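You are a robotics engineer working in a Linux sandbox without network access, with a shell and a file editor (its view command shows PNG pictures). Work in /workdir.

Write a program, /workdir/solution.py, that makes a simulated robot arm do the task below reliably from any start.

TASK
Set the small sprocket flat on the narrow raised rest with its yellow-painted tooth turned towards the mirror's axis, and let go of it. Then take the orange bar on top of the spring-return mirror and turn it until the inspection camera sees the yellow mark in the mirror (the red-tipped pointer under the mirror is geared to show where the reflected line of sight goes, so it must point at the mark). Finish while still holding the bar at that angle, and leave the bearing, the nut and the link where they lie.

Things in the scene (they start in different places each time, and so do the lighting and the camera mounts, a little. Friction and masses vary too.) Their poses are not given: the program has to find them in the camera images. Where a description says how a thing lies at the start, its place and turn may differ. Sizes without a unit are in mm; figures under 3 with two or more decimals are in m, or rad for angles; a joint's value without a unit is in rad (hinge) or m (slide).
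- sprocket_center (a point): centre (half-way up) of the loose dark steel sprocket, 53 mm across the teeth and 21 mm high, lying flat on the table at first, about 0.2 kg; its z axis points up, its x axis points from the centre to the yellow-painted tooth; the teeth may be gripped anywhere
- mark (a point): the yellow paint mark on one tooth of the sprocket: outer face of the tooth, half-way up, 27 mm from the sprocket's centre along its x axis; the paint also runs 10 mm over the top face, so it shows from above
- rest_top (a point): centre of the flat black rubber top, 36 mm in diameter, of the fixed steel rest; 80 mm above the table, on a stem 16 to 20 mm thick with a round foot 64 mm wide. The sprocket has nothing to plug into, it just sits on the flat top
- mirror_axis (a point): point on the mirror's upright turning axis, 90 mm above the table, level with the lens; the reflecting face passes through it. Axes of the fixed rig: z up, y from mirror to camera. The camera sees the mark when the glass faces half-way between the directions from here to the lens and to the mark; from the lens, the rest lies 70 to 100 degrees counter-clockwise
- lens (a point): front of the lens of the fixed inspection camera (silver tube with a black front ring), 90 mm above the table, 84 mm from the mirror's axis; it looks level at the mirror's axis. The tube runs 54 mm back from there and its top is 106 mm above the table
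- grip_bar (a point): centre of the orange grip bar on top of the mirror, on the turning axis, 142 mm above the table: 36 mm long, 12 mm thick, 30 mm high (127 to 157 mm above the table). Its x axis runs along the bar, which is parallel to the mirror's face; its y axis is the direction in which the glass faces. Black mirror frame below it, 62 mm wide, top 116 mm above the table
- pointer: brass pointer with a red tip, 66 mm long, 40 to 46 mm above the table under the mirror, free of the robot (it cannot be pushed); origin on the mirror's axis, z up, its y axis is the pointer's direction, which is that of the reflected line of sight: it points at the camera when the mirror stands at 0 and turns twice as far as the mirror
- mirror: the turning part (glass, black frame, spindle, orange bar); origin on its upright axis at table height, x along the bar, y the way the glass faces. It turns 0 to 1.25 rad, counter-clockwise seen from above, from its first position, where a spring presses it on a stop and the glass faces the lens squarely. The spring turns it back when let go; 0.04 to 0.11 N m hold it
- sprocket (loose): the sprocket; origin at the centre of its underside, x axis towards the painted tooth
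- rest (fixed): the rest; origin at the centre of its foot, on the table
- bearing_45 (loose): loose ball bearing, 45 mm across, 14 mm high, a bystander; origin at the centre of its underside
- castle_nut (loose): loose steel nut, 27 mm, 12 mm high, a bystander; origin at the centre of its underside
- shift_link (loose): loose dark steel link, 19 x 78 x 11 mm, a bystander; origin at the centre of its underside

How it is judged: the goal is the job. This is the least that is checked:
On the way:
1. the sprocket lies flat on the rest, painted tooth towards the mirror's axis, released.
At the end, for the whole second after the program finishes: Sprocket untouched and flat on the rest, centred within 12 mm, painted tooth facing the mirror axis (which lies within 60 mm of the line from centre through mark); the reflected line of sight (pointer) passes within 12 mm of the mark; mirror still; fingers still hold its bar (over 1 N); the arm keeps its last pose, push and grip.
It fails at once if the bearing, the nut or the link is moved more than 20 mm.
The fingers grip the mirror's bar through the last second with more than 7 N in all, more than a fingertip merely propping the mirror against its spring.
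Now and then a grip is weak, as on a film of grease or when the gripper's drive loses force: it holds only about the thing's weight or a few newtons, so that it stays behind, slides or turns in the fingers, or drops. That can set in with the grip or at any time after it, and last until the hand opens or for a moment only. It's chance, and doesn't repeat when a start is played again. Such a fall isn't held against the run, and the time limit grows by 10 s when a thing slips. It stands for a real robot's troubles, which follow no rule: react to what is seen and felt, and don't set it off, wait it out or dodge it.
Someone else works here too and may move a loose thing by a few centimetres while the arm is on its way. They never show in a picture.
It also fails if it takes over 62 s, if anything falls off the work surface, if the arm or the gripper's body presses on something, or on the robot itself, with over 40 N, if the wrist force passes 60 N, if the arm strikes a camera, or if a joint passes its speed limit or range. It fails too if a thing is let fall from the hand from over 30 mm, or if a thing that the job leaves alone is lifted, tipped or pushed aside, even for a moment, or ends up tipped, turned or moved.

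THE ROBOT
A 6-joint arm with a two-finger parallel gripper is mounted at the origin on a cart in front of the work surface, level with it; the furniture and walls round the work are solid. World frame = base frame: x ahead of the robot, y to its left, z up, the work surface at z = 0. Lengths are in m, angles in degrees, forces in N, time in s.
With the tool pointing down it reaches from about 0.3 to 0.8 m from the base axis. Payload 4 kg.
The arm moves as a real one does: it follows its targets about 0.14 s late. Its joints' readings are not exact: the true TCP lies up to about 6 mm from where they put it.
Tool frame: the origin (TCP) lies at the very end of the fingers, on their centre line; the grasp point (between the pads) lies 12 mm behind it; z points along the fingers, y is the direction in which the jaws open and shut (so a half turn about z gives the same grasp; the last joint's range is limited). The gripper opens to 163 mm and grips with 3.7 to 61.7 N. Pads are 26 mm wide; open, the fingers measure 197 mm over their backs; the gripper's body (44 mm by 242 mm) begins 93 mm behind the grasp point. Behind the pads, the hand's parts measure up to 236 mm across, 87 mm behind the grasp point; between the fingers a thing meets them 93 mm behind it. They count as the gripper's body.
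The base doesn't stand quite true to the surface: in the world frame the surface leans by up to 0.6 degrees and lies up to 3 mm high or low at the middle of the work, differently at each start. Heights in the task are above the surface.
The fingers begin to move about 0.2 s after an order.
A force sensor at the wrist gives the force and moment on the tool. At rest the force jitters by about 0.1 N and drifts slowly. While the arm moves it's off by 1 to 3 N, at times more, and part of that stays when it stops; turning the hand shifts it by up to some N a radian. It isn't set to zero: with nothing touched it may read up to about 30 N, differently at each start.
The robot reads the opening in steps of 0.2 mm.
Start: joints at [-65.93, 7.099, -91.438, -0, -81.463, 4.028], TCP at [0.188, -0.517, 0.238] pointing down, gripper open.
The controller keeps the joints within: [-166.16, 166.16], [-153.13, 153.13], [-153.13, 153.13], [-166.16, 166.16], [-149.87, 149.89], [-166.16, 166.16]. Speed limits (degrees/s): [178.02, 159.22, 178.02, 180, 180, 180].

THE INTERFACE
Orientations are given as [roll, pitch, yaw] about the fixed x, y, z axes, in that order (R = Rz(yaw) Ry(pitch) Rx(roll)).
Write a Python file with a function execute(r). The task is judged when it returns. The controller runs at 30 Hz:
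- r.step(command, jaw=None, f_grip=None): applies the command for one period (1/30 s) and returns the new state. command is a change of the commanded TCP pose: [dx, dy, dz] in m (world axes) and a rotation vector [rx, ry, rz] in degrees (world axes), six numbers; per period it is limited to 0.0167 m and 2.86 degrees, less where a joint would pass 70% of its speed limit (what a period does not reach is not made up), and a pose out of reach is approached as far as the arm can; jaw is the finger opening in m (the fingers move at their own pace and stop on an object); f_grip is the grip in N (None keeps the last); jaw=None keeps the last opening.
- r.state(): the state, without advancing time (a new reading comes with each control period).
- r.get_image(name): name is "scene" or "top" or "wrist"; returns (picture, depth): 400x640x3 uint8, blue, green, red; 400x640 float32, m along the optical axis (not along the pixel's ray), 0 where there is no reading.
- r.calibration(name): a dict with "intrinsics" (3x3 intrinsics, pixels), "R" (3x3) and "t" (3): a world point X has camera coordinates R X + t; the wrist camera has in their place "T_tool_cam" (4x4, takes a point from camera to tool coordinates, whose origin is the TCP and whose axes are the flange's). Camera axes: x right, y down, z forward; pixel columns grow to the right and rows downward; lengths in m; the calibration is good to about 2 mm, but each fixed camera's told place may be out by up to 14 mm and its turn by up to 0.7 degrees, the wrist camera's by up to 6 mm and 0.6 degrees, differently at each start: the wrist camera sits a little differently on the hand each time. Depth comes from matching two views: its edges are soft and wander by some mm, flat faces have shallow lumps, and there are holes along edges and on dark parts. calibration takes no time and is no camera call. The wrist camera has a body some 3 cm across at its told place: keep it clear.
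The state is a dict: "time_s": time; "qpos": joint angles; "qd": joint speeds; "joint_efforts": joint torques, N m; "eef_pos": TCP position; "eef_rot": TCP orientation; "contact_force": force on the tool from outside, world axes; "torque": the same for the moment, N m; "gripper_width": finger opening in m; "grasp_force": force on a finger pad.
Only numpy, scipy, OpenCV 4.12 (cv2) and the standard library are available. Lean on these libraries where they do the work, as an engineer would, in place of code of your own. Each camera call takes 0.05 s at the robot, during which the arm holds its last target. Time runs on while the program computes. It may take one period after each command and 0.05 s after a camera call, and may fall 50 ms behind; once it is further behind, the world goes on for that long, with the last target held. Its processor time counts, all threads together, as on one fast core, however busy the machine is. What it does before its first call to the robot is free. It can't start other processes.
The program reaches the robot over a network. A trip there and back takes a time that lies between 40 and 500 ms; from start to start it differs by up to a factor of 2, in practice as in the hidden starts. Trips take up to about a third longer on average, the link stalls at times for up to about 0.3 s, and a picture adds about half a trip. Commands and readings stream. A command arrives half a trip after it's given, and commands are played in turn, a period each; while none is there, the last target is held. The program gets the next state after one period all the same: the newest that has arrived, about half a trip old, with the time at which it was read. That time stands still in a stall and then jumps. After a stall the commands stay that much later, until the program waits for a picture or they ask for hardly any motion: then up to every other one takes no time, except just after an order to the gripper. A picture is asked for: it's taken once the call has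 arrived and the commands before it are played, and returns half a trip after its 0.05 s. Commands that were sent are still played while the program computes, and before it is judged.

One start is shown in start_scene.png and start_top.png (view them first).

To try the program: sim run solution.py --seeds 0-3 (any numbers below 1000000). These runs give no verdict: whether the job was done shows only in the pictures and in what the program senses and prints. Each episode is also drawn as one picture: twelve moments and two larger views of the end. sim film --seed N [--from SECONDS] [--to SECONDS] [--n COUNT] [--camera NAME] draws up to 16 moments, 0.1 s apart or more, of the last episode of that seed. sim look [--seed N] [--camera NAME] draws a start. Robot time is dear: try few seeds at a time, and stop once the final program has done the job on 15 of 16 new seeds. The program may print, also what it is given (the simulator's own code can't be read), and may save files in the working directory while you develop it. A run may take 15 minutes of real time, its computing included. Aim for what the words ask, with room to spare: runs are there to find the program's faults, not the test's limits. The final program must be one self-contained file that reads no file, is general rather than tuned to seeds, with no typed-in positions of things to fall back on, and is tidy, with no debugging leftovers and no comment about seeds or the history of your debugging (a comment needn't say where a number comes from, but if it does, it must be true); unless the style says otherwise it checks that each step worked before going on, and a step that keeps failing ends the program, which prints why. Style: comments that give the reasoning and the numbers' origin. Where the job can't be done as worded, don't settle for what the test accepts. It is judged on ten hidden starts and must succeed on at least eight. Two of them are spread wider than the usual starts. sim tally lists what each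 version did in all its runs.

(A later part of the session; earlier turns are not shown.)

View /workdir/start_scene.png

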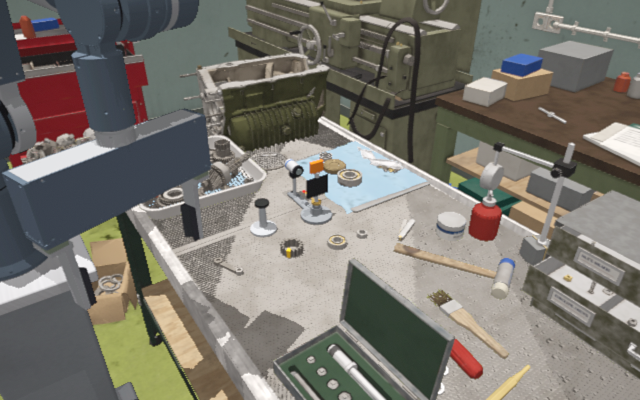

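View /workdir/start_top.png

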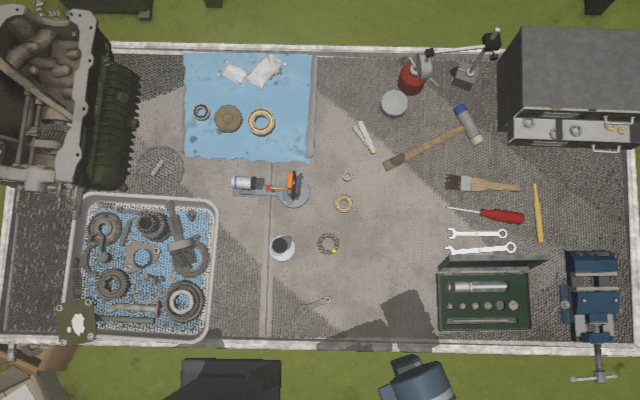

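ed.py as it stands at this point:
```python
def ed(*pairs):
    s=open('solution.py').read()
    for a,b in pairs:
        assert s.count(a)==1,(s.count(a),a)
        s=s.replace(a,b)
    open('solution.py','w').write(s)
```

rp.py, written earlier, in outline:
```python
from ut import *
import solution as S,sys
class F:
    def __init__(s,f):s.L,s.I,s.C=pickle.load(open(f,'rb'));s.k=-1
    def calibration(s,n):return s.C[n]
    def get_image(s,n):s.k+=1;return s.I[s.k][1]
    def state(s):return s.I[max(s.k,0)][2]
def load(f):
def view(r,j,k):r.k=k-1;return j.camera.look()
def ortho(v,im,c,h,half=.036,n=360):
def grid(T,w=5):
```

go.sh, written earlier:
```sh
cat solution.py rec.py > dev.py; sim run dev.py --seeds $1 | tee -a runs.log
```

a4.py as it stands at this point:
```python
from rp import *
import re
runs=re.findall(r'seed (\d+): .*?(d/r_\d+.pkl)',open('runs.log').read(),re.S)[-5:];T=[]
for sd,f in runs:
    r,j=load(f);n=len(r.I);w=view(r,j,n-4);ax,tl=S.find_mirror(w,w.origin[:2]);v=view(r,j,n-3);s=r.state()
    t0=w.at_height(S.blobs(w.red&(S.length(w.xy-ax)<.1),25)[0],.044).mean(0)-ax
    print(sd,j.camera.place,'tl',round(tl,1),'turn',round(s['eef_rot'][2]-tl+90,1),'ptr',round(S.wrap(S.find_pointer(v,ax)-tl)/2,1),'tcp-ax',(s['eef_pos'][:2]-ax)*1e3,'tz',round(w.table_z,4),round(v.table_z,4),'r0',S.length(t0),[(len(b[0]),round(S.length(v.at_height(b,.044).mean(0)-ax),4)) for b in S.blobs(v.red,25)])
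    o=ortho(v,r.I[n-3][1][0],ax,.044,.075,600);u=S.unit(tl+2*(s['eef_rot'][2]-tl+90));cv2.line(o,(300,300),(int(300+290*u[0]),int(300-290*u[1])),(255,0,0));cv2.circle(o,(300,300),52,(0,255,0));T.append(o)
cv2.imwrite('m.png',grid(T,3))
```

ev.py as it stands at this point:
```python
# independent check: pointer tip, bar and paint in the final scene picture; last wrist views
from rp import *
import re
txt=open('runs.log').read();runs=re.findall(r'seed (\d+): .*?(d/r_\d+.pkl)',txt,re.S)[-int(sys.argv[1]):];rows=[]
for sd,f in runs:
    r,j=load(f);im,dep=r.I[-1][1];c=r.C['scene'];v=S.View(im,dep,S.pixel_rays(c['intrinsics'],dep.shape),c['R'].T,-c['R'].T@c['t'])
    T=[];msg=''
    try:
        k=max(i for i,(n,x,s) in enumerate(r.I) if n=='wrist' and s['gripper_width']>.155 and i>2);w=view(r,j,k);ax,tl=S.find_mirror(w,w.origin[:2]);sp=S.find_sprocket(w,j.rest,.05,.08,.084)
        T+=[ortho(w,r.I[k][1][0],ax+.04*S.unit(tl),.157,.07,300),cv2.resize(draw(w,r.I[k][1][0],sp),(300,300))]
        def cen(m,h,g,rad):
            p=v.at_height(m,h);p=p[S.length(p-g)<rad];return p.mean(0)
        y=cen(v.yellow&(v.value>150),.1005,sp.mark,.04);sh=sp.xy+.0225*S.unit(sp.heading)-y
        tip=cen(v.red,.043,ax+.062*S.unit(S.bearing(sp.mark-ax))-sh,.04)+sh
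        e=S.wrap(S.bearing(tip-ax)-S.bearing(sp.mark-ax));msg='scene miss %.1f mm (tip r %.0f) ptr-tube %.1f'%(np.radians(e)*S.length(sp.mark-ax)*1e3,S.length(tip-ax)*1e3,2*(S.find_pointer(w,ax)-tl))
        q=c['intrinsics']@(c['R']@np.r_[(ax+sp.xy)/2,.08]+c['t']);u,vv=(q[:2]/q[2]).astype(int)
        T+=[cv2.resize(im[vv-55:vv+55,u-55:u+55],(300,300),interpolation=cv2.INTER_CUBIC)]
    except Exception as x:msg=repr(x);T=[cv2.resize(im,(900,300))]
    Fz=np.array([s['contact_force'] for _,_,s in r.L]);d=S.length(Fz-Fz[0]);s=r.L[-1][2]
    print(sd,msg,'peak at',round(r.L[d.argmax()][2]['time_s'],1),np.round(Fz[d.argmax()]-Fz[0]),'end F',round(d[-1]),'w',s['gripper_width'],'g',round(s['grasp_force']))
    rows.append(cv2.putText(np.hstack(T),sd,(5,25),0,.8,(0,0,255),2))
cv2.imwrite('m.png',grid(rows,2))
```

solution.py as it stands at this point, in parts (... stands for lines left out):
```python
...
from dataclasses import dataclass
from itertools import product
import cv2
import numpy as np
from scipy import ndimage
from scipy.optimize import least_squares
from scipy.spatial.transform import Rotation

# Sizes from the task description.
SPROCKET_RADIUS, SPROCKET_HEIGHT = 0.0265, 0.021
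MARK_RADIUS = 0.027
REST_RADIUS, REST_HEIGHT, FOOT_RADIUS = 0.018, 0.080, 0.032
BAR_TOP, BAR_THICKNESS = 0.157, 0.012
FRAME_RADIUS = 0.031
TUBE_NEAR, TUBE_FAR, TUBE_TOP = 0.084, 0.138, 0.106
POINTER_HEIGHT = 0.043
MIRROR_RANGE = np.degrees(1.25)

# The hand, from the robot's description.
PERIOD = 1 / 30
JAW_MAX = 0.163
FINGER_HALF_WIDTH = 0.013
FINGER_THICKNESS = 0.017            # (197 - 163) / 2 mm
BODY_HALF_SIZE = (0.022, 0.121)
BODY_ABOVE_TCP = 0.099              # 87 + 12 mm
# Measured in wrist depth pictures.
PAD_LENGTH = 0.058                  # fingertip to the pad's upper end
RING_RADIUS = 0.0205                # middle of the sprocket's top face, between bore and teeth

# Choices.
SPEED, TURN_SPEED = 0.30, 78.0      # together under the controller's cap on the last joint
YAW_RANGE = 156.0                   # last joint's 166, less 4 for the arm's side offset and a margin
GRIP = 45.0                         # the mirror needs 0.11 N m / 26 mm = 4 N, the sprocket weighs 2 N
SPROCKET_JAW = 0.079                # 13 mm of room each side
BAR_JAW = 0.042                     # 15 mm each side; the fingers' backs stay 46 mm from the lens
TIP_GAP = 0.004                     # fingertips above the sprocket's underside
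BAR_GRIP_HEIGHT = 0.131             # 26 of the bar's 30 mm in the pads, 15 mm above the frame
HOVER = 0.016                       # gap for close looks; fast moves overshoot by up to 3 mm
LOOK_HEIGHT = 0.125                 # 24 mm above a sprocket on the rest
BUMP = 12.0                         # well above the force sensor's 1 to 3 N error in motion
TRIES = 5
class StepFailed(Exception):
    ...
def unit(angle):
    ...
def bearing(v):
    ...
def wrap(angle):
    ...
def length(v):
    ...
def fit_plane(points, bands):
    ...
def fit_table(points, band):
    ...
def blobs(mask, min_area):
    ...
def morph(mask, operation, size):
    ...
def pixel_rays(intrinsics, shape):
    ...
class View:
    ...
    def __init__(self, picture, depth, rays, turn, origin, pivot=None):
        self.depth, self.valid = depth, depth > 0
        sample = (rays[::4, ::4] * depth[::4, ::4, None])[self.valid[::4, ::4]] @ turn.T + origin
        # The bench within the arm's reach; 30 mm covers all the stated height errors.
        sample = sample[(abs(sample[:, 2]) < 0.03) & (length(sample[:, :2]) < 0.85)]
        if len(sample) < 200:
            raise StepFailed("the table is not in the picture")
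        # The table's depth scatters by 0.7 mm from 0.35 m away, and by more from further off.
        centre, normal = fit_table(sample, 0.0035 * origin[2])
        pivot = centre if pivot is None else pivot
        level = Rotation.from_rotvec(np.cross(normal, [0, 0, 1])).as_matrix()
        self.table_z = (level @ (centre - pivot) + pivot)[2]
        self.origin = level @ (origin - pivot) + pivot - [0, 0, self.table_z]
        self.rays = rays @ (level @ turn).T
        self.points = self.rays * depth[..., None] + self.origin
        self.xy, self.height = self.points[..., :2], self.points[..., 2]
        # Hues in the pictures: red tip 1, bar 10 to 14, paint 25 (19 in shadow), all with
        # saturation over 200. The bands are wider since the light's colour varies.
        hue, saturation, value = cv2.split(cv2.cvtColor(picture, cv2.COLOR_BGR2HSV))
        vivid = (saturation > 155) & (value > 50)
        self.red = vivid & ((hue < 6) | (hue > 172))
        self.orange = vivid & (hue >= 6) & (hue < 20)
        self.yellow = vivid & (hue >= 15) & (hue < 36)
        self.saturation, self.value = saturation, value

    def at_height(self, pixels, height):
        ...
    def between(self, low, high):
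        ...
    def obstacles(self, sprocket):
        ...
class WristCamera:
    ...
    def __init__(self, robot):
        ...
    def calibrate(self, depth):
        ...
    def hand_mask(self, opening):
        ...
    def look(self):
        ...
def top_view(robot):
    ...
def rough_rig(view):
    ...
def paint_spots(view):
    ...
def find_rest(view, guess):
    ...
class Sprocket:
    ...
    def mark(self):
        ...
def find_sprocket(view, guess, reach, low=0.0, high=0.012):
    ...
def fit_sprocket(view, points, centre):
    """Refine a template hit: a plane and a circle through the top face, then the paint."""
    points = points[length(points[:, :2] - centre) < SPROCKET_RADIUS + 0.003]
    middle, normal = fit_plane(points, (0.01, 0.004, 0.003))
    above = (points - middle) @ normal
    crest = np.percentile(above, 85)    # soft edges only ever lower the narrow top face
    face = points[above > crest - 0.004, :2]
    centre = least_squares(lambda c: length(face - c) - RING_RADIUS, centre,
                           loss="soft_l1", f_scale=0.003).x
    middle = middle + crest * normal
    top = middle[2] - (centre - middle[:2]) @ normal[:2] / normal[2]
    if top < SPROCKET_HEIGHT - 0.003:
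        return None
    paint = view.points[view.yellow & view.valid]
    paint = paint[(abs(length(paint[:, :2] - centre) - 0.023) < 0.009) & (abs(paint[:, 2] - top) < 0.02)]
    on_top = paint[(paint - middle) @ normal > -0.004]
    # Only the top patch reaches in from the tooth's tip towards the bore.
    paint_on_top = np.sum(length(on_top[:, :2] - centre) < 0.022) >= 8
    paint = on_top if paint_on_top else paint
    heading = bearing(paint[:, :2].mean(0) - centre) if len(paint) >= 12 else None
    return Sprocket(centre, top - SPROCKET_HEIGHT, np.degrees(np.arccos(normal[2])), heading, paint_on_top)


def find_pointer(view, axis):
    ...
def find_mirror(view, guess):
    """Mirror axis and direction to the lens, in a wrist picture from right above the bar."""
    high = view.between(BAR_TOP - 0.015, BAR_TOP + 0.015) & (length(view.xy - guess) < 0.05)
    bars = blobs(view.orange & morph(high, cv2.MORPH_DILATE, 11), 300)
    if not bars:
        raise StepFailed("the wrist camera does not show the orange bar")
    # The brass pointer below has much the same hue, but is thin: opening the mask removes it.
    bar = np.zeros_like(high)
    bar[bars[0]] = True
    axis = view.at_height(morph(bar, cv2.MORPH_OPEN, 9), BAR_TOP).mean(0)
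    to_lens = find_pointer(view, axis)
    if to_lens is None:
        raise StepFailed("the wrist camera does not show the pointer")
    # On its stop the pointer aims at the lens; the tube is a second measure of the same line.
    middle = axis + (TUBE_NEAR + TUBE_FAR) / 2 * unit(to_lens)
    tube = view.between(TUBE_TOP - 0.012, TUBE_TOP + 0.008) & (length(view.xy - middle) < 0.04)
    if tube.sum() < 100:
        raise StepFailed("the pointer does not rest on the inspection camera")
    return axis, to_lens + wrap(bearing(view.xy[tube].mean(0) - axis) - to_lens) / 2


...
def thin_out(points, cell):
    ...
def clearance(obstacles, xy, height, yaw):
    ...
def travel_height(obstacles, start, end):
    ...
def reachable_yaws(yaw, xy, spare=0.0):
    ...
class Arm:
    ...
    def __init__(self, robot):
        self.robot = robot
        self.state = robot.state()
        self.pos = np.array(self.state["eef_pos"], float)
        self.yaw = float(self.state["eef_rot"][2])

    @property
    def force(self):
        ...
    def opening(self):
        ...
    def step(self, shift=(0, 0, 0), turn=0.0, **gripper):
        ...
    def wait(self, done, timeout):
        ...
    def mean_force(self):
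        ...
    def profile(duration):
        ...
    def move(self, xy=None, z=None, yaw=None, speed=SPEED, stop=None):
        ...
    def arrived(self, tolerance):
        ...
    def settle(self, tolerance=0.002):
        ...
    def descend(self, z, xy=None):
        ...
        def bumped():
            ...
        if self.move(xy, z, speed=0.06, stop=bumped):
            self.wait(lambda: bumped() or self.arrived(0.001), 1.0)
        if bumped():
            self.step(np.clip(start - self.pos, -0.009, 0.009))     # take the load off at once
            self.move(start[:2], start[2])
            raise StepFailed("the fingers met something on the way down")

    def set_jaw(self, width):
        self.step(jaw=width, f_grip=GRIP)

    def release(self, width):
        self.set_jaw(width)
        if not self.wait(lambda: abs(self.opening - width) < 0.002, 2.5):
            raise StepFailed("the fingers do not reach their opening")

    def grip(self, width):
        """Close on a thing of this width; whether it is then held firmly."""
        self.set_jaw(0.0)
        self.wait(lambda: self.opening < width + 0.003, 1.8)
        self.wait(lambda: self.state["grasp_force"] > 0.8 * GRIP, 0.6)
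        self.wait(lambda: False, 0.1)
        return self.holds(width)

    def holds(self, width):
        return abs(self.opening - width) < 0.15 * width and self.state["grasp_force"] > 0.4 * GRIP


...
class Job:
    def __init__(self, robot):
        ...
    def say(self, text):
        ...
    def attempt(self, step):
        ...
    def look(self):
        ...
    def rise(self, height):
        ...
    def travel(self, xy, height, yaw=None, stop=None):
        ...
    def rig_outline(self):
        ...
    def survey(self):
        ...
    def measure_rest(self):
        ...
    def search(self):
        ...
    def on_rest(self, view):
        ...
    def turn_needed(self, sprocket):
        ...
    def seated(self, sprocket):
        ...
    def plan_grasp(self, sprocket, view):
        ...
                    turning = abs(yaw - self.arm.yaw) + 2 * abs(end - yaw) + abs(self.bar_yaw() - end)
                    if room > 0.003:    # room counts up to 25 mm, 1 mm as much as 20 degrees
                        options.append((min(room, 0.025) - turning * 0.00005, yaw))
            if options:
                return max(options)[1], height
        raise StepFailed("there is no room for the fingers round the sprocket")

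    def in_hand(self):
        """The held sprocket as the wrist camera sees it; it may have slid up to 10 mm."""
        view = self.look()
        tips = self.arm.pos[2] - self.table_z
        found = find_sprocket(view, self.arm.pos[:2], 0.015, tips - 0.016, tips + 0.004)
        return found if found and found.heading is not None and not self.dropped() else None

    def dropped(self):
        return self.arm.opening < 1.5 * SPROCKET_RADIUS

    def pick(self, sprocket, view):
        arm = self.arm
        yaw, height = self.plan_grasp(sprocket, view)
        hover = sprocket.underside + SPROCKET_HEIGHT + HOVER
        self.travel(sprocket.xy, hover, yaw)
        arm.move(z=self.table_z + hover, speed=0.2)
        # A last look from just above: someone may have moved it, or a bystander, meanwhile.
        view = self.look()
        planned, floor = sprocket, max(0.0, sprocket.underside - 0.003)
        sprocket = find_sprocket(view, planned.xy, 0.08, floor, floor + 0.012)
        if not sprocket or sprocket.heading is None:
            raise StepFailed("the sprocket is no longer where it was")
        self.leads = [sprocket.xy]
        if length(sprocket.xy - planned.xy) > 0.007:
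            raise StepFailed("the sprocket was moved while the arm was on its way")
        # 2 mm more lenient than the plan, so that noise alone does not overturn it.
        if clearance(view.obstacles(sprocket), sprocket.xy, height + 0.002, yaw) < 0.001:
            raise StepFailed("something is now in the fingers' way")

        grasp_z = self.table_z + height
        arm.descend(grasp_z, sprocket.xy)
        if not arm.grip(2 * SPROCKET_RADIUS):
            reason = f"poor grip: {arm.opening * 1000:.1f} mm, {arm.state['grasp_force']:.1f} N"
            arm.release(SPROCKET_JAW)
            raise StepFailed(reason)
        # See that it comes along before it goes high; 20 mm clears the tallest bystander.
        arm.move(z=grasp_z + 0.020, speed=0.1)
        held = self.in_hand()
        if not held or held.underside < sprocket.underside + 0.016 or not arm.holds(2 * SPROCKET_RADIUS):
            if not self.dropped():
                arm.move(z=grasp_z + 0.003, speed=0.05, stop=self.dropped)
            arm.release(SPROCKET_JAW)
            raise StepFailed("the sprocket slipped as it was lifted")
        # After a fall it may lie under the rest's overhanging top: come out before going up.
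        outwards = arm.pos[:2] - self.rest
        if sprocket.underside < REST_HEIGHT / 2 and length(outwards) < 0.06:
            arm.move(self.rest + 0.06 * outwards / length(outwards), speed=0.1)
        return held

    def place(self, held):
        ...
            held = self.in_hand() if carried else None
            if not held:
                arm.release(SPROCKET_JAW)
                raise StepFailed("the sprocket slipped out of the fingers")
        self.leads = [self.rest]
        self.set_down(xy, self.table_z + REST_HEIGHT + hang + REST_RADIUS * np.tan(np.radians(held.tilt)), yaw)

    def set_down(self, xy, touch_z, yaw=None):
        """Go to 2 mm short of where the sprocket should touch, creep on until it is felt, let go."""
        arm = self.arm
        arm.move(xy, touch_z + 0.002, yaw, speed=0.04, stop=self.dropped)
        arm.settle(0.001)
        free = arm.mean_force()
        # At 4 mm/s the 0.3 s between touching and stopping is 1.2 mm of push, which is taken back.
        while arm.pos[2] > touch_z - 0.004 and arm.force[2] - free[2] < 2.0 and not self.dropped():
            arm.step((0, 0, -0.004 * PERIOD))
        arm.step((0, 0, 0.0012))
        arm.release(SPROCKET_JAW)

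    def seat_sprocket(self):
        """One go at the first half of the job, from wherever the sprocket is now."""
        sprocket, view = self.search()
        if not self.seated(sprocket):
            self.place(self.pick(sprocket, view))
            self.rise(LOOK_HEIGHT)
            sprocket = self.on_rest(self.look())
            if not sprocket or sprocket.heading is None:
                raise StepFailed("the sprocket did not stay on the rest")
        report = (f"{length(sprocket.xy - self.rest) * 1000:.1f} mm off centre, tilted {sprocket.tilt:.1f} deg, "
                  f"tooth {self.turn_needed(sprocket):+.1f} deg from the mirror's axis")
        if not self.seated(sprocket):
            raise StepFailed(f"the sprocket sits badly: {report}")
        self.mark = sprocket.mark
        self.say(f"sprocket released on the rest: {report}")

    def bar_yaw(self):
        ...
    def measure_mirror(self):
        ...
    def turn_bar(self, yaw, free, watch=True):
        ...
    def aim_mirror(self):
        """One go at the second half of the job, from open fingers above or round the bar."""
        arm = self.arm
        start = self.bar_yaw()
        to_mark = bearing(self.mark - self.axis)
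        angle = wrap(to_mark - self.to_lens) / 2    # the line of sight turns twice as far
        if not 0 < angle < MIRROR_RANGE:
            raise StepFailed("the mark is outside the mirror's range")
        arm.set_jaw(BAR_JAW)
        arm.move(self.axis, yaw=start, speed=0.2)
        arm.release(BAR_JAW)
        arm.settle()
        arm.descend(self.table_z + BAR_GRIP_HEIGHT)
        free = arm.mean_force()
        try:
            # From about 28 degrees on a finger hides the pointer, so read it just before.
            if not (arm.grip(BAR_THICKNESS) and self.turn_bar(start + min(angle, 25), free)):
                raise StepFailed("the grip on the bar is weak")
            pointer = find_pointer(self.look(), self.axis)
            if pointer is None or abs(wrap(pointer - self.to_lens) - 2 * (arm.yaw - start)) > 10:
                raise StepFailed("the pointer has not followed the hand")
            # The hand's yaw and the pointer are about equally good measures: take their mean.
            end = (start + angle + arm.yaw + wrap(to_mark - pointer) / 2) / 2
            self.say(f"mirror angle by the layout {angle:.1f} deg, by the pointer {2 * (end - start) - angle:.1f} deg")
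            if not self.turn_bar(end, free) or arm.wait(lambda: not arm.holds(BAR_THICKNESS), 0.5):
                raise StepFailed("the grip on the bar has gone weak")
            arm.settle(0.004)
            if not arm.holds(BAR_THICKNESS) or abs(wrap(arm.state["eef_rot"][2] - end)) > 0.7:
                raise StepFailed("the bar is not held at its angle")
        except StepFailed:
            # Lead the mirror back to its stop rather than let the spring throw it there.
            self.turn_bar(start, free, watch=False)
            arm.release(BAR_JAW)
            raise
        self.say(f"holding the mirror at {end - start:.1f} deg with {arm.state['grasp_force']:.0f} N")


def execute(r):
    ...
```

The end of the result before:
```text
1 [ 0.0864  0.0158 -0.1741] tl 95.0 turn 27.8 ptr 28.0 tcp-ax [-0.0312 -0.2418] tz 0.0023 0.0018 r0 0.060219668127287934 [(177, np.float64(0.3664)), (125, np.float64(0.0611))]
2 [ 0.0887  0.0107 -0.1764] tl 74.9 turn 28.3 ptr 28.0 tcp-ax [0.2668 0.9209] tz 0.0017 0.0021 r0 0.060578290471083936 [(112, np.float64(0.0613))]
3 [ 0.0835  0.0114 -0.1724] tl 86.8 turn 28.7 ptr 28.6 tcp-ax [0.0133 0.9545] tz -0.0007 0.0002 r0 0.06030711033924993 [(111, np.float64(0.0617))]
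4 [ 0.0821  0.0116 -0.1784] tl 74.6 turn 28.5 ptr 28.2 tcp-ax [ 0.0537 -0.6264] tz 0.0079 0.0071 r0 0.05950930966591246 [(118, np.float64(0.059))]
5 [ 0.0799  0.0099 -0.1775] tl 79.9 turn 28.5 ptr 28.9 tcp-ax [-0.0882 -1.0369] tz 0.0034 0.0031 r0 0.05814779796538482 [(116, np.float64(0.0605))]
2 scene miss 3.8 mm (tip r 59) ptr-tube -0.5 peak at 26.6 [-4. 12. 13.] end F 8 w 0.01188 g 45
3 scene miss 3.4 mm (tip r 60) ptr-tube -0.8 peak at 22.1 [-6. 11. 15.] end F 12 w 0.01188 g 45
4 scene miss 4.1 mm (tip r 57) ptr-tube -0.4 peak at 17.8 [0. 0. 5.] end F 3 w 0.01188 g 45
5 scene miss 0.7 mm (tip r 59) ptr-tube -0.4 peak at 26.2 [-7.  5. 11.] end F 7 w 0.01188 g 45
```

```bash
cd /workdir; python3 - <<'E'
s=open('ev.py').read()
s=s.replace("        q=c['intr","""        class G:
            calibration=lambda s,n:r.C[n]
            get_image=lambda s,n:r.I[-2][1]
        v=S.top_view(G());sh=sp.xy+.022*S.unit(sp.heading)-cen(v.yellow,.101,sp.mark,.04)
        tip=cen(v.red,.045,ax+.06*S.unit(S.bearing(sp.mark-ax))-sh,.02)+sh
        msg+=' top miss %.1f'%(np.radians(S.wrap(S.bearing(tip-ax)-S.bearing(sp.mark-ax)))*S.length(sp.mark-ax)*1e3)
        q=c['intr""")
open('ev.py','w').write(s)
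E
sh go.sh 6-13 | grep -v drawn; python3 ev.py 8 2>/dev/null
```

View /workdir/m.png

```text
seed 6: ran (29.92 s)
  peaks (forces smoothed over 0.04 s; joint_speed as a share of its limit): {'wrist_N': 16.98, 'joint_speed': 0.47}
  printed:
    d/r_177206916.pkl
     17.5 s  sprocket released on the rest: 1.2 mm off centre, tilted 0.7 deg, tooth +0.2 deg from the mirror's axis
     26.3 s  mirror angle by the layout 46.4 deg, by the pointer 46.7 deg
     28.2 s  holding the mirror at 46.5 deg with 45 N
seed 7: ran (26.14 s, 0.1 s of it while the program computed)
  peaks (forces smoothed over 0.04 s; joint_speed as a share of its limit): {'wrist_N': 5.59, 'joint_speed': 0.43}
  printed:
    d/r_177206786.pkl
     16.4 s  sprocket released on the rest: 0.5 mm off centre, tilted 1.7 deg, tooth +0.6 deg from the mirror's axis
     22.9 s  mirror angle by the layout 39.0 deg, by the pointer 38.9 deg
     24.5 s  holding the mirror at 39.0 deg with 45 N
seed 8: ran (26.24 s)
  peaks (forces smoothed over 0.04 s; joint_speed as a share of its limit): {'wrist_N': 34.3, 'joint_speed': 0.34}; upsets: ['sprocket was moved 16 mm at 3.7 s']
  printed:
    d/r_177208035.pkl
     14.7 s  sprocket released on the rest: 0.4 mm off centre, tilted 1.6 deg, tooth +1.3 deg from the mirror's axis
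     22.7 s  mirror angle by the layout 46.2 deg, by the pointer 48.5 deg
     24.6 s  holding the mirror at 47.3 deg with 45 N
seed 9: ran (28.27 s, 0.05 s of it while the program computed)
  peaks (forces smoothed over 0.04 s; joint_speed as a share of its limit): {'wrist_N': 14.36, 'joint_speed': 0.4}; upsets: ['sprocket was moved 22 mm at 3.9 s']
  printed:
    d/r_177207993.pkl
     17.3 s  sprocket released on the rest: 0.7 mm off centre, tilted 1.3 deg, tooth +0.1 deg from the mirror's axis
     25.0 s  mirror angle by the layout 38.1 deg, by the pointer 38.2 deg
     26.6 s  holding the mirror at 38.2 deg with 45 N
seed 10: ran (28.09 s, 0.05 s of it while the program computed)
  peaks (forces smoothed over 0.04 s; joint_speed as a share of its limit): {'wrist_N': 8.33, 'joint_speed': 0.45}
  printed:
    d/r_177890819.pkl
     17.0 s  sprocket released on the rest: 0.3 mm off centre, tilted 1.3 deg, tooth +0.6 deg from the mirror's axis
     24.4 s  mirror angle by the layout 47.5 deg, by the pointer 47.4 deg
     26.3 s  holding the mirror at 47.5 deg with 45 N
seed 11: ran (29.42 s, 0.15 s of it while the program computed)
  peaks (forces smoothed over 0.04 s; joint_speed as a share of its limit): {'wrist_N': 17.83, 'joint_speed': 0.43}
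  printed:
    d/r_177907657.pkl
     18.4 s  sprocket released on the rest: 0.4 mm off centre, tilted 1.7 deg, tooth +0.4 deg from the mirror's axis
     26.0 s  mirror angle by the layout 38.6 deg, by the pointer 38.8 deg
     27.7 s  holding the mirror at 38.7 deg with 45 N
seed 12: ran (31.2 s, 0.1 s of it while the program computed)
  peaks (forces smoothed over 0.04 s; joint_speed as a share of its limit): {'wrist_N': 11.31, 'joint_speed': 0.42}
  printed:
    d/r_177947500.pkl
     18.8 s  sprocket released on the rest: 0.1 mm off centre, tilted 1.7 deg, tooth +0.7 deg from the mirror's axis
     27.5 s  mirror angle by the layout 46.7 deg, by the pointer 46.9 deg
     29.4 s  holding the mirror at 46.8 deg with 45 N
seed 13: ran (31.72 s)
  peaks (forces smoothed over 0.04 s; joint_speed as a share of its limit): {'wrist_N': 16.45, 'joint_speed': 0.41}; upsets: ['sprocket was moved 32 mm at 4.4 s']
  printed:
    d/r_178017143.pkl
     20.0 s  sprocket released on the rest: 1.2 mm off centre, tilted 1.3 deg, tooth +0.1 deg from the mirror's axis
     28.4 s  mirror angle by the layout 41.6 deg, by the pointer 41.8 deg
     30.1 s  holding the mirror at 41.7 deg with 45 N
8 run
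6 scene miss 2.9 mm (tip r 55) ptr-tube 1.6 top miss 1.9 peak at 27.2 [ -0. -18.   5.] end F 12 w 0.01188 g 45
7 scene miss 4.7 mm (tip r 57) ptr-tube 0.0 top miss 0.2 peak at 23.6 [-1. -1.  6.] end F 5 w 0.01188 g 45
8 scene miss 1.6 mm (tip r 46) ptr-tube 5.1 top miss -1.2 peak at 23.7 [ 16. -30.  -3.] end F 23 w 0.01188 g 45
9 scene miss 3.6 mm (tip r 56) ptr-tube 0.6 top miss 3.2 peak at 25.4 [-7.  7. 13.] end F 7 w 0.01188 g 45
10 scene miss 3.0 mm (tip r 57) ptr-tube 0.1 top miss 1.9 peak at 22.6 [ -4. -19.  -7.] end F 8 w 0.01188 g 45
11 scene miss 1.8 mm (tip r 57) ptr-tube -0.7 top miss -0.3 peak at 25.7 [-2. 13. 12.] end F 8 w 0.01188 g 45
12 scene miss 3.0 mm (tip r 54) ptr-tube 0.8 top miss 3.1 peak at 25.8 [ -1. -12.  -1.] end F 9 w 0.01188 g 45
13 scene miss 1.4 mm (tip r 58) ptr-tube -0.1 top miss 1.9 peak at 26.6 [ 5. 16.  2.] end F 7 w 0.01188 g 45
```

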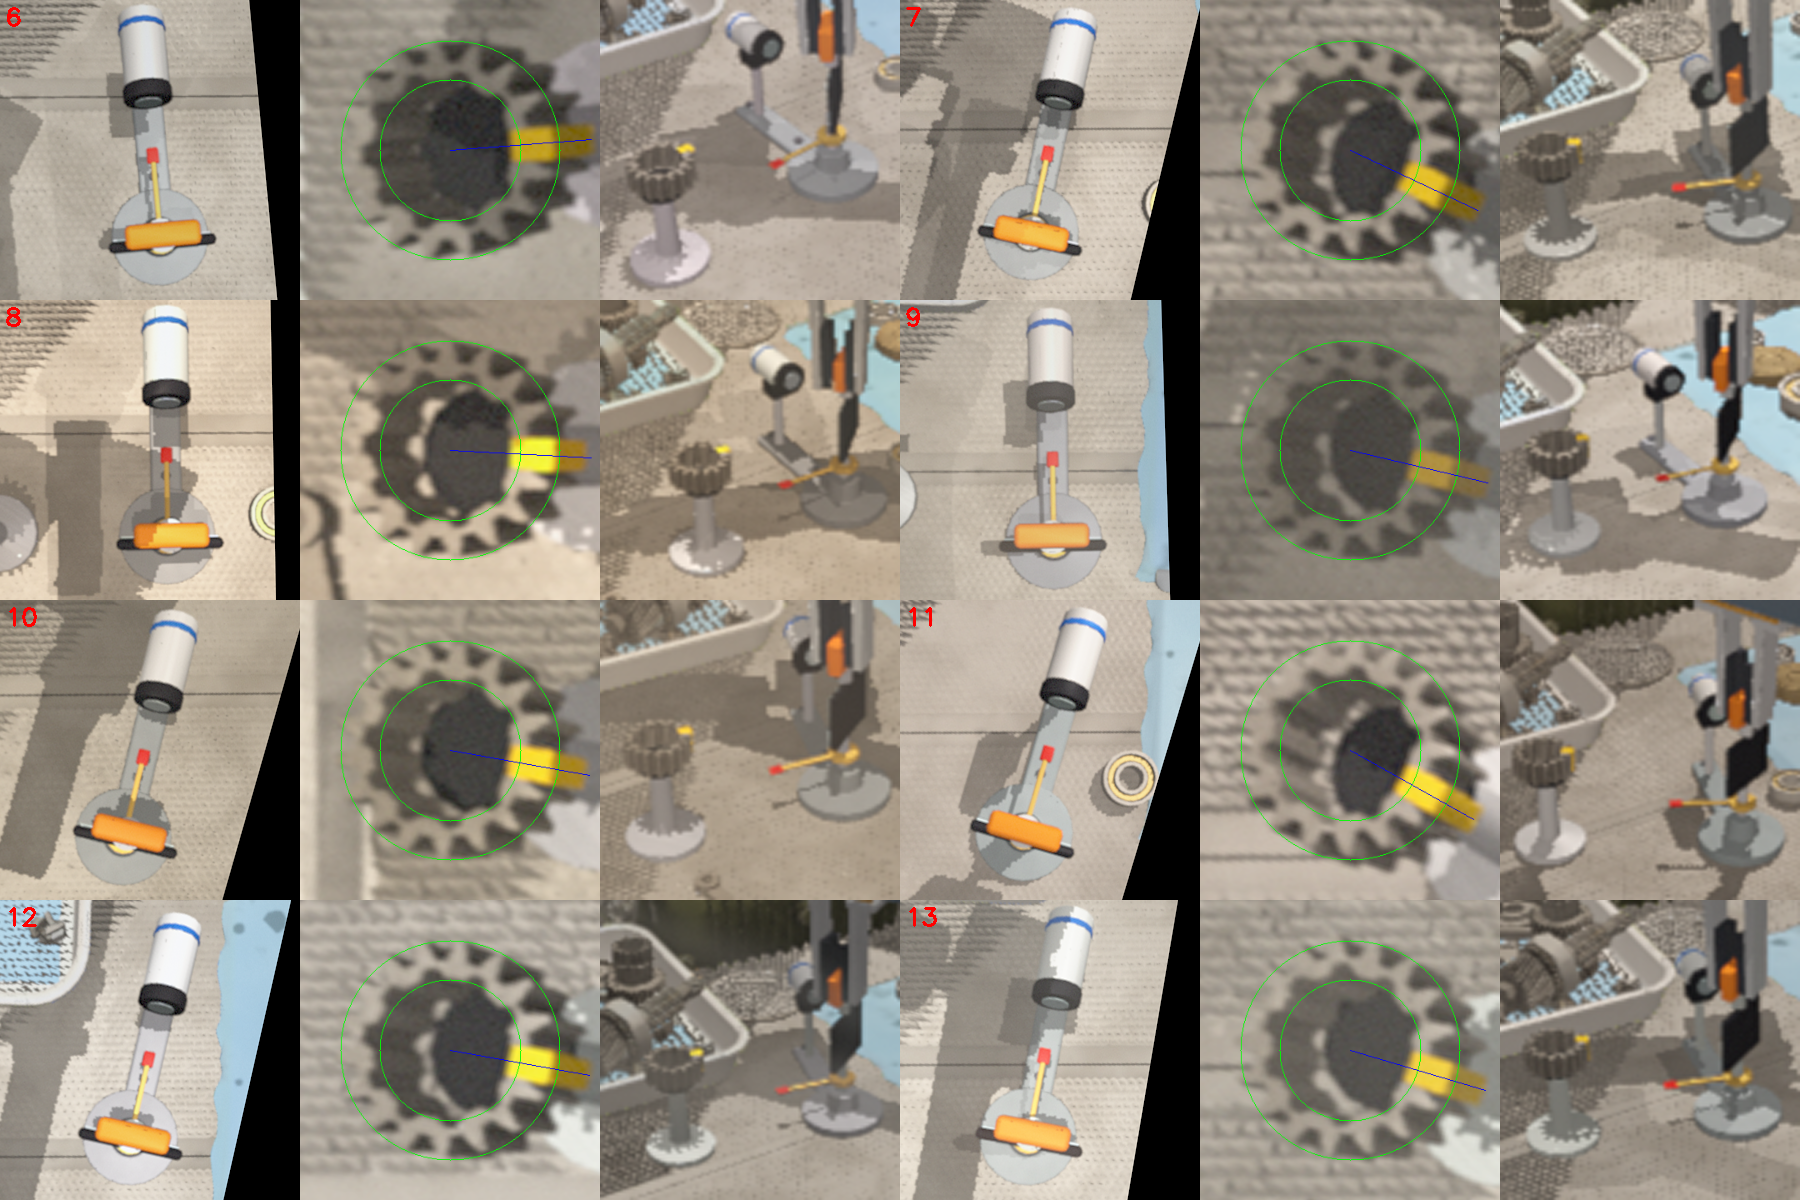

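```bash
cd /workdir; python3 - <<'E'
from ed import ed
s=open('solution.py').read()
old=s[s.index("    # The brass pointer below has much"):s.index("    to_lens = find_pointer(view, axis)")]
ed((old,'''    # The brass pointer below has much the same hue. Opening the mask removes its thin shaft,
    # and its hub, which peeps out beside the middle, is left out by using the bar's ends only.
    bar = np.zeros_like(high)
    bar[bars[0]] = True
    bar = view.at_height(morph(bar, cv2.MORPH_OPEN, 9), BAR_TOP)
    middle, directions = cv2.PCACompute(bar, None)
    along = (bar - middle) @ directions[0]
    if abs(np.ptp(along) - BAR_LENGTH) > 0.003:
        raise StepFailed("the orange bar is not seen whole")
    centre = np.percentile(along, [2, 98]).mean()
    ends = [bar[side * (along - centre) > 0.009].mean(0) for side in (-1, 1)]
    axis = np.mean(ends, axis=0)
'''),
("BAR_TOP, BAR_THICKNESS = 0.157, 0.012","BAR_TOP, BAR_LENGTH, BAR_THICKNESS = 0.157, 0.036, 0.012"),
("""        # Hues in the pictures: red tip 1, bar 10 to 14, paint 25 (19 in shadow), all with
        # saturation over 200. The bands are wider since the light's colour varies.
""","""        # Hues in the pictures, from shadow to glare: red tip about 1, bar 10 to 22, paint 18 to 30.
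        # The last two overlap, so it is height and shape that tell the bar from the paint.
"""),
("self.orange = vivid & (hue >= 6) & (hue < 20)","self.orange = (saturation > 130) & (value > 70) & (hue >= 6) & (hue < 30)"),
("(saturation > 155)","(saturation > 145)"))
E
cat > a5.py <<'E'
from rp import *
import re
runs=re.findall(r'seed (\d+): .*?(d/r_\d+.pkl)',open('runs.log').read(),re.S);T=[]
for sd,f in runs:
    r,j=load(f);n=len(r.I);w=view(r,j,n-4);ax,tl=S.find_mirror(w,w.origin[:2]);im=r.I[n-4][1][0];hsv=cv2.cvtColor(im,cv2.COLOR_BGR2HSV)
    s=r.L[-1][2];b=w.between(.155,.16)&(S.length(w.xy-ax)<.016)&w.orange;sp=S.find_sprocket(w,j.rest,.05,.08,.084)
    pc=lambda m:np.percentile(hsv[m],[10,90],axis=0).astype(int).T.tolist()
    print(sd,'end tcp-ax',np.round((s['eef_pos'][:2]-ax)*1e3,1),'ptr-tube %.1f'%(2*(S.find_pointer(w,ax)-tl)),'bar',pc(b),'paint',pc(w.yellow&(S.length(w.xy-sp.mark)<.012)),'red',pc(w.red&(S.length(w.xy-ax)<.08)),'tableS',np.percentile(w.saturation[w.between(-.002,.002)],99),len(j.leads))
    k=im.copy();k[~w.orange]//=2;o=ortho(w,k,ax,.157,.03,300);cv2.polylines(o,[np.int32(cv2.boxPoints(((150,150),(180,60),90-tl)))],1,(255,0,0));T.append(o)
cv2.imwrite('m.png',grid(T,5))
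E
python3 a5.py
```

View /workdir/m.png

```text
1 end tcp-ax [0.1 0.2] ptr-tube 0.7 bar [[12, 15], [207, 215], [246, 249]] paint [[18, 20], [166, 230], [103, 173]] red [[1, 2], [182, 214], [213, 245]] tableS 77.0 1
2 end tcp-ax [0.5 1.2] ptr-tube -0.2 bar [[14, 19], [213, 236], [247, 251]] paint [[18, 24], [190, 238], [86, 249]] red [[0, 5], [172, 233], [56, 122]] tableS 64.0 1
3 end tcp-ax [1.7 1.2] ptr-tube 0.3 bar [[16, 20], [200, 225], [254, 255]] paint [[19, 25], [197, 234], [111, 252]] red [[0, 2], [188, 228], [103, 117]] tableS 58.0 1
4 end tcp-ax [ 0.2 -0.8] ptr-tube -0.3 bar [[12, 18], [206, 222], [219, 223]] paint [[19, 21], [173, 227], [72, 184]] red [[1, 1], [168, 222], [179, 223]] tableS 65.0 1
5 end tcp-ax [1.4 1.3] ptr-tube 0.4 bar [[15, 20], [208, 229], [233, 235]] paint [[20, 29], [215, 242], [81, 236]] red [[1, 2], [175, 222], [204, 235]] tableS 78.0 1
6 end tcp-ax [-2.  -2.3] ptr-tube 0.0 bar [[15, 20], [214, 234], [203, 206]] paint [[20, 21], [203, 248], [71, 165]] red [[0, 2], [171, 224], [176, 205]] tableS 84.0 1
7 end tcp-ax [ 0.6 -0.1] ptr-tube 0.3 bar [[15, 19], [213, 230], [238, 240]] paint [[20, 22], [195, 243], [69, 214]] red [[1, 5], [178, 222], [55, 239]] tableS 84.0 1
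8 end tcp-ax [-9.3 -8.3] ptr-tube 0.5 bar [[11, 22], [210, 238], [217, 238]] paint [[17, 30], [201, 240], [108, 240]] red [[1, 2], [188, 237], [143, 184]] tableS 92.0 1
9 end tcp-ax [-0.4  0.4] ptr-tube 0.5 bar [[13, 18], [185, 205], [222, 225]] paint [[18, 20], [161, 207], [77, 137]] red [[1, 2], [173, 202], [183, 222]] tableS 86.0 1
10 end tcp-ax [ 0.3 -0.7] ptr-tube 0.3 bar [[13, 15], [219, 235], [243, 247]] paint [[19, 25], [206, 242], [120, 248]] red [[1, 2], [174, 230], [174, 229]] tableS 75.0 1
11 end tcp-ax [0.7 0.7] ptr-tube -0.4 bar [[12, 14], [230, 238], [238, 251]] paint [[19, 24], [175, 237], [106, 248]] red [[1, 5], [176, 231], [73, 234]] tableS 61.0 1
12 end tcp-ax [-1.7 -2. ] ptr-tube -0.1 bar [[15, 19], [208, 229], [242, 244]] paint [[20, 28], [197, 240], [93, 244]] red [[0, 5], [169, 218], [67, 243]] tableS 85.0 1
13 end tcp-ax [0.7 1.8] ptr-tube 0.3 bar [[15, 19], [198, 214], [252, 254]] paint [[20, 23], [174, 223], [109, 233]] red [[1, 3], [164, 207], [215, 252]] tableS 60.0 1
```

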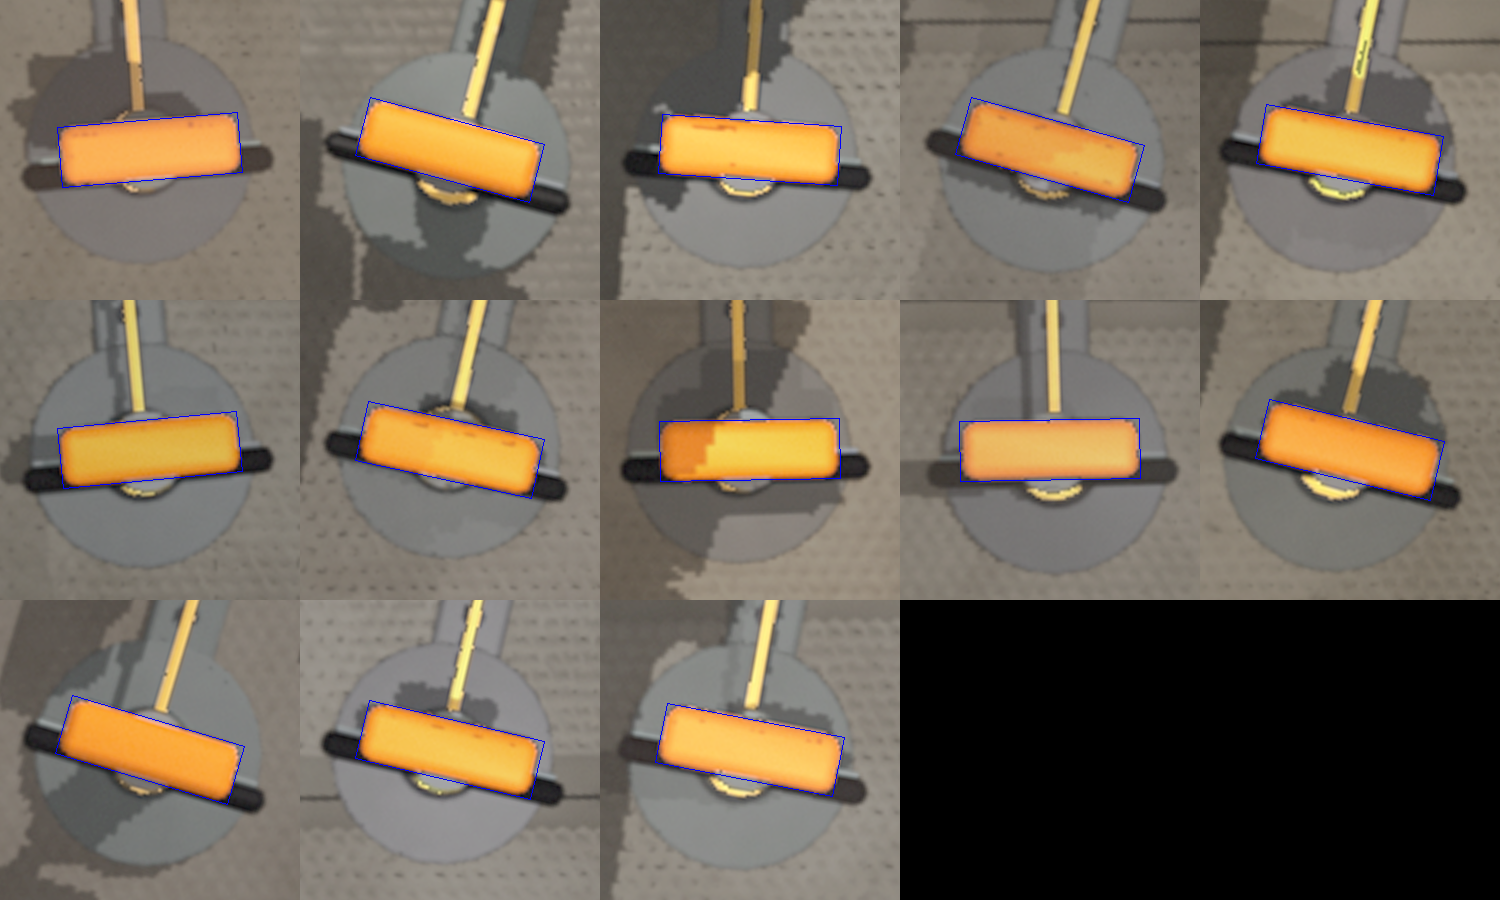

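```bash
cd /workdir; python3 - <<'E'
from ed import ed
s=open('solution.py').read()
cut=lambda a,b:s[s.index(a):s.index(b)]
ed((cut("    # The brass pointer below has much","    to_lens = find_pointer(view, axis)"),
'''    bar = view.at_height(bars[0], BAR_TOP)
    size = np.sort(cv2.minAreaRect(np.float32(1000 * bar))[1]) / 1000
    if np.abs(size - [BAR_THICKNESS, BAR_LENGTH]).max() > 0.004:
        raise StepFailed("the orange bar's outline has the wrong size")
    axis = bar.mean(0)
'''),
("    bars = blobs(view.orange & morph(high, cv2.MORPH_DILATE, 11), 300)\n",
'''    # The brass pointer below has much the same hue, but is thin: opening the mask removes it.
    bars = blobs(morph(view.orange & morph(high, cv2.MORPH_DILATE, 11), cv2.MORPH_OPEN, 9), 300)
'''),
("""    if np.abs(size - [BAR_THICKNESS, BAR_LENGTH]).max() > 0.004:
        raise StepFailed("the orange bar's outline has the wrong size")""","""    if np.any(size < [BAR_THICKNESS - 0.003, BAR_LENGTH - 0.003]):
        raise StepFailed("the orange bar is not seen whole")"""),
("(value > 50)\n        self.red","(value > 45)\n        self.red"),
(cut("GRIP = 45.0","SPROCKET_JAW ="),
'''SPROCKET_GRIP = 24.0                # 12 times its weight, yet it slides before the wrist sees 60 N
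LIGHT_GRIP = 8.0                    # lets the table push a crooked sprocket straight in the pads
BAR_GRIP = 40.0                     # the spring prises the pads apart with 0.11 N m / 26 mm = 4 N
'''),
("    heading = bearing(paint[:, :2].mean(0) - centre) if len(paint) >= 12 else None\n",
'''    # Paint is one small patch; yellow all the way round would be a bearing's brass cage.
    painted = len(paint) >= 12 and length(paint[:, :2].std(0)) < 0.008
    heading = bearing(paint[:, :2].mean(0) - centre) if painted else None
'''),
('''        self.yaw = float(self.state["eef_rot"][2])
''','''        self.yaw = float(self.state["eef_rot"][2])
        self.squeeze = BAR_GRIP
'''),
("        self.step(jaw=width, f_grip=GRIP)\n","        self.squeeze = force\n        self.step(jaw=width, f_grip=force)\n"),
("def set_jaw(self, width):","def set_jaw(self, width, force=BAR_GRIP):"),
("def grip(self, width):","def grip(self, width, force):"),("self.set_jaw(0.0)","self.set_jaw(0.0, force)"),("0.8 * GRIP","0.8 * force"),
('''        return abs(self.opening - width) < 0.15 * width and self.state["grasp_force"] > 0.4 * GRIP''',
'''        """8 % is 1 mm on the bar, and on the sprocket allows for pads that lie on two teeth (51 mm)."""
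        return abs(self.opening - width) < 0.08 * width and self.state["grasp_force"] > 0.5 * self.squeeze'''),
("arm.grip(BAR_THICKNESS)","arm.grip(BAR_THICKNESS, BAR_GRIP)"),
(cut("    def in_hand(self)","    def dropped"),'''    def in_hand(self):
        """The held sprocket as the wrist camera sees it, if it is fit to be carried and set down."""
        view = self.look()
        tips = self.arm.pos[2] - self.table_z
        held = find_sprocket(view, self.arm.pos[:2], 0.015, tips - 0.016, tips + 0.004)
        if not held or held.heading is None or held.tilt > 12 or self.grip_lost():
            raise StepFailed("the sprocket has slipped")
        return held

    def grip_lost(self):
        return not self.arm.holds(2 * SPROCKET_RADIUS)

'''),
("    def pick(self, sprocket, view):\n",'    def reach(self, sprocket, view):\n        """Bring the open fingers round the sprocket."""\n'),
(cut("\n        grasp_z = self.table_z + height","    def set_down"),'''        arm.descend(self.table_z + height, sprocket.xy)

    def transfer(self, sprocket):
        """Grip, lift, carry and set down; after a slip, leave the sprocket ready for a new grip."""
        arm = self.arm
        home_xy, home_z, home_yaw = arm.pos[:2], arm.pos[2], arm.yaw
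        if not arm.grip(2 * SPROCKET_RADIUS, SPROCKET_GRIP):
            reason = f"poor grip: {arm.opening * 1000:.1f} mm, {arm.state['grasp_force']:.1f} N"
            arm.release(SPROCKET_JAW)
            raise StepFailed(reason)
        try:
            # See that it comes along before it goes high; 20 mm clears the tallest bystander.
            arm.move(z=home_z + 0.020, speed=0.1)
            # After a fall it may lie on the rest's foot, under the overhanging top: come out first.
            outwards = home_xy - self.rest
            if sprocket.underside < REST_HEIGHT / 2 and length(outwards) < FOOT_RADIUS + SPROCKET_RADIUS:
                self.in_hand(max_tilt=25)
                home_xy = self.rest + (FOOT_RADIUS + SPROCKET_RADIUS + 0.003) * unit(bearing(outwards))
                arm.move(home_xy, speed=0.1)
            held = self.in_hand()
            if held.underside < sprocket.underside + 0.016:
                raise StepFailed("the sprocket slid down the pads as it was lifted")
            self.place(held)
        except StepFailed:
            self.put_back(home_xy, home_z, home_yaw)
            raise

    def put_back(self, xy, z, yaw):
        """Return a badly held sprocket to where there is known to be room, and open the hand."""
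        arm = self.arm
        if not self.dropped() and (length(xy - arm.pos[:2]) > 0.001 or abs(yaw - arm.yaw) > 1):
            # 15 mm of extra height, since it may hang askew below the fingertips.
            arm.move(z=arm.pos[2] + 0.015)
            self.travel(xy, arm.pos[2] - self.table_z, yaw, stop=self.dropped)
        # Even on edge it hangs no more than its radius below the tips.
        if not self.dropped() and arm.move(z=min(arm.pos[2], z + SPROCKET_RADIUS - TIP_GAP),
                                           speed=0.15, stop=self.dropped):
            arm.settle()
            arm.set_jaw(0.0, LIGHT_GRIP)
            if not arm.wait(self.dropped, 0.3):
                free = arm.force
                arm.move(z=z + 0.002, speed=0.02,
                         stop=lambda: self.dropped() or length(arm.force - free) > 2 * BUMP)
        self.leads = [np.array(arm.state["eef_pos"][:2]), xy]
        arm.release(SPROCKET_JAW)

    def place(self, held):
        """Carry the sprocket over the rest, line it up as it now sits in the hand, set it down."""
        arm = self.arm
        straight = bearing(self.rest)
        for _ in range(TRIES):
            tcp = self.robot.state()["eef_pos"]
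            yaw = straight + np.clip(wrap(arm.yaw + self.turn_needed(held) - straight), -YAW_RANGE, YAW_RANGE)
            offset = held.xy - tcp[:2]
            xy = self.rest - length(offset) * unit(bearing(offset) + yaw - arm.yaw)
            hang = tcp[2] - self.table_z - held.underside + REST_RADIUS * np.tan(np.radians(held.tilt))
            if length(xy - arm.pos[:2]) < 0.004 and abs(yaw - arm.yaw) < 6:
                self.set_down(xy, self.table_z + REST_HEIGHT + hang, yaw)
                return
            # The slow part, the turn, is done first and as low as the hand has room for it:
            # a fall from there lands flat, whereas one on to the rest's edge would tumble.
            if not (self.travel(arm.pos[:2], arm.pos[2] - self.table_z, yaw, stop=self.grip_lost)
                    and self.travel(xy, REST_HEIGHT + HOVER + hang, stop=self.dropped)):
                raise StepFailed("the grip on the sprocket gave way")
            held = self.in_hand()
        raise StepFailed("the sprocket keeps shifting in the fingers")

'''),
("def in_hand(self):","def in_hand(self, max_tilt=12):"),
("held.tilt > 12 or self.grip_lost():","held.tilt > max_tilt or self.dropped():"),
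("""            if held.underside < sprocket.underside + 0.016:
                raise StepFailed("the sprocket slid down the pads as it was lifted")""","""            if held.underside < sprocket.underside + 0.016 or self.grip_lost():
                raise StepFailed("the sprocket slipped as it was lifted")"""),
("def set_down(self, xy, touch_z, yaw=None):","def set_down(self, xy, touch_z, yaw):"),
(cut("        arm.move(xy, touch_z + 0.002","    def seat_sprocket"),'''        free = arm.mean_force()

        def felt(force):
            return arm.force[2] - free[2] > force or self.dropped()

        # It touches early if it has slid since the picture; 6 N is twice the sensor's error in motion.
        if arm.move(xy, touch_z + 0.002, yaw, speed=0.025, stop=lambda: felt(6.0)):
            arm.settle(0.001)
            # At 4 mm/s the 0.3 s between touching and stopping is 1.2 mm of push, which is taken back.
            while arm.pos[2] > touch_z - 0.005 and not felt(2.5):
                arm.step((0, 0, -0.004 * PERIOD))
        arm.step((0, 0, 0.0012))
        arm.release(SPROCKET_JAW)
        self.leads = [self.rest]

'''),
("            self.place(self.pick(sprocket, view))\n","            self.reach(sprocket, view)\n            self.transfer(sprocket)\n"),
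)
E
cat > inj.py <<'E'
# ---- fault injection (development only): FAULTS[n] applies to the n-th closing of the hand
_st=dict(n=-1,on=False,k=0,closed=False,p=None,y=0)
_step=_R.step
def _inj(s,c,**k):
    S=_st;st=s.r.state()
    if 'jaw' in k:
        if k['jaw']==0 and not S['closed']: S.update(n=S['n']+1,on=False,k=0,p=st['eef_pos'].copy(),y=st['eef_rot'][2])
        S['closed']=k['jaw']==0
    if S['closed'] and S['n'] in FAULTS:
        kind,cond=FAULTS[S['n']];d=st['eef_pos']-S['p']
        if not S['on'] and cond(d[2],length(d[:2]),abs(wrap(st['eef_rot'][2]-S['y'])),length(st['eef_pos'][:2]-_J[0].rest)): S['on']=True;print('   INJECT',kind,round(st['time_s'],1))
        if S['on']:
            S['k']+=1
            if kind=='weak':k['f_grip']=3.7
            if kind=='drop':k['jaw']=.056 if S['k']<6 else 0.
            if kind=='slide' and S['k']<3:k['jaw']=.0525 if S['k']<2 else 0.
    return _step(s,c,**k)
_R.step=_inj
_J=[];_ji=Job.__init__
def _ini(s,r):_ji(s,r);_J[:]=[s]
Job.__init__=_ini
E
cat > gi.sh <<'E'
(cat solution.py rec.py inj.py; echo "FAULTS=$2") > inj_$1.py; sim run inj_$1.py --seeds $1 | tee -a runs.log
E
sh gi.sh 20 "{0:('weak',lambda z,d,a,r:True),1:('weak',lambda z,d,a,r:z>.025),3:('weak',lambda z,d,a,r:a>30)}"
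sh gi.sh 21 "{0:('drop',lambda z,d,a,r:z>.06),1:('slide',lambda z,d,a,r:z>.005)}"
sh gi.sh 22 "{0:('drop',lambda z,d,a,r:d>.005 and r<.11)}"
```

```text
seed 20: ran (51.24 s, 0.12 s of it while the program computed)
  peaks (forces smoothed over 0.04 s; joint_speed as a share of its limit): {'wrist_N': 13.2, 'joint_speed': 0.45}; upsets: ['sprocket was moved 26 mm at 1.6 s']
  printed:
    d/r_181624666.pkl
       INJECT weak 7.6
      9.2 s  seat_sprocket: poor grip: 51.8 mm, 3.7 N
       INJECT weak 15.6
     19.1 s  seat_sprocket: the grip on the sprocket gave way
     32.8 s  sprocket released on the rest: 0.2 mm off centre, tilted 1.0 deg, tooth -2.1 deg from the mirror's axis
     40.8 s  mirror angle by the layout 47.4 deg, by the pointer 47.3 deg
       INJECT weak 41.3
     43.9 s  aim_mirror: the grip on the bar has gone weak
     47.6 s  mirror angle by the layout 47.4 deg, by the pointer 47.4 deg
     49.5 s  holding the mirror at 47.4 deg with 40 N
seed 20 drawn, picture: /workdir/pics/film_23_20.png
1 run
seed 21: ran (39.25 s, 0.18 s of it while the program computed)
  peaks (forces smoothed over 0.04 s; joint_speed as a share of its limit): {'wrist_N': 13.08, 'joint_speed': 0.43}
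  printed:
    d/r_182561830.pkl
       INJECT drop 10.5
     12.0 s  seat_sprocket: the grip on the sprocket gave way
       INJECT slide 18.4
     28.6 s  sprocket released on the rest: 0.8 mm off centre, tilted 1.3 deg, tooth -0.5 deg from the mirror's axis
     36.0 s  mirror angle by the layout 39.9 deg, by the pointer 39.9 deg
     37.6 s  holding the mirror at 39.9 deg with 40 N
seed 21 drawn, picture: /workdir/pics/film_24_21.png
1 run
seed 22: ran (39.97 s, 0.24 s of it while the program computed)
  peaks (forces smoothed over 0.04 s; joint_speed as a share of its limit): {'wrist_N': 14.91, 'joint_speed': 0.42}
  printed:
    d/r_183365718.pkl
       INJECT drop 15.3
     17.2 s  seat_sprocket: the sprocket has slipped
     30.1 s  sprocket released on the rest: 0.4 mm off centre, tilted 1.5 deg, tooth +0.4 deg from the mirror's axis
     36.6 s  mirror angle by the layout 37.7 deg, by the pointer 37.9 deg
     38.2 s  holding the mirror at 37.8 deg with 40 N
seed 22 drawn, picture: /workdir/pics/film_25_22.png
1 run
```

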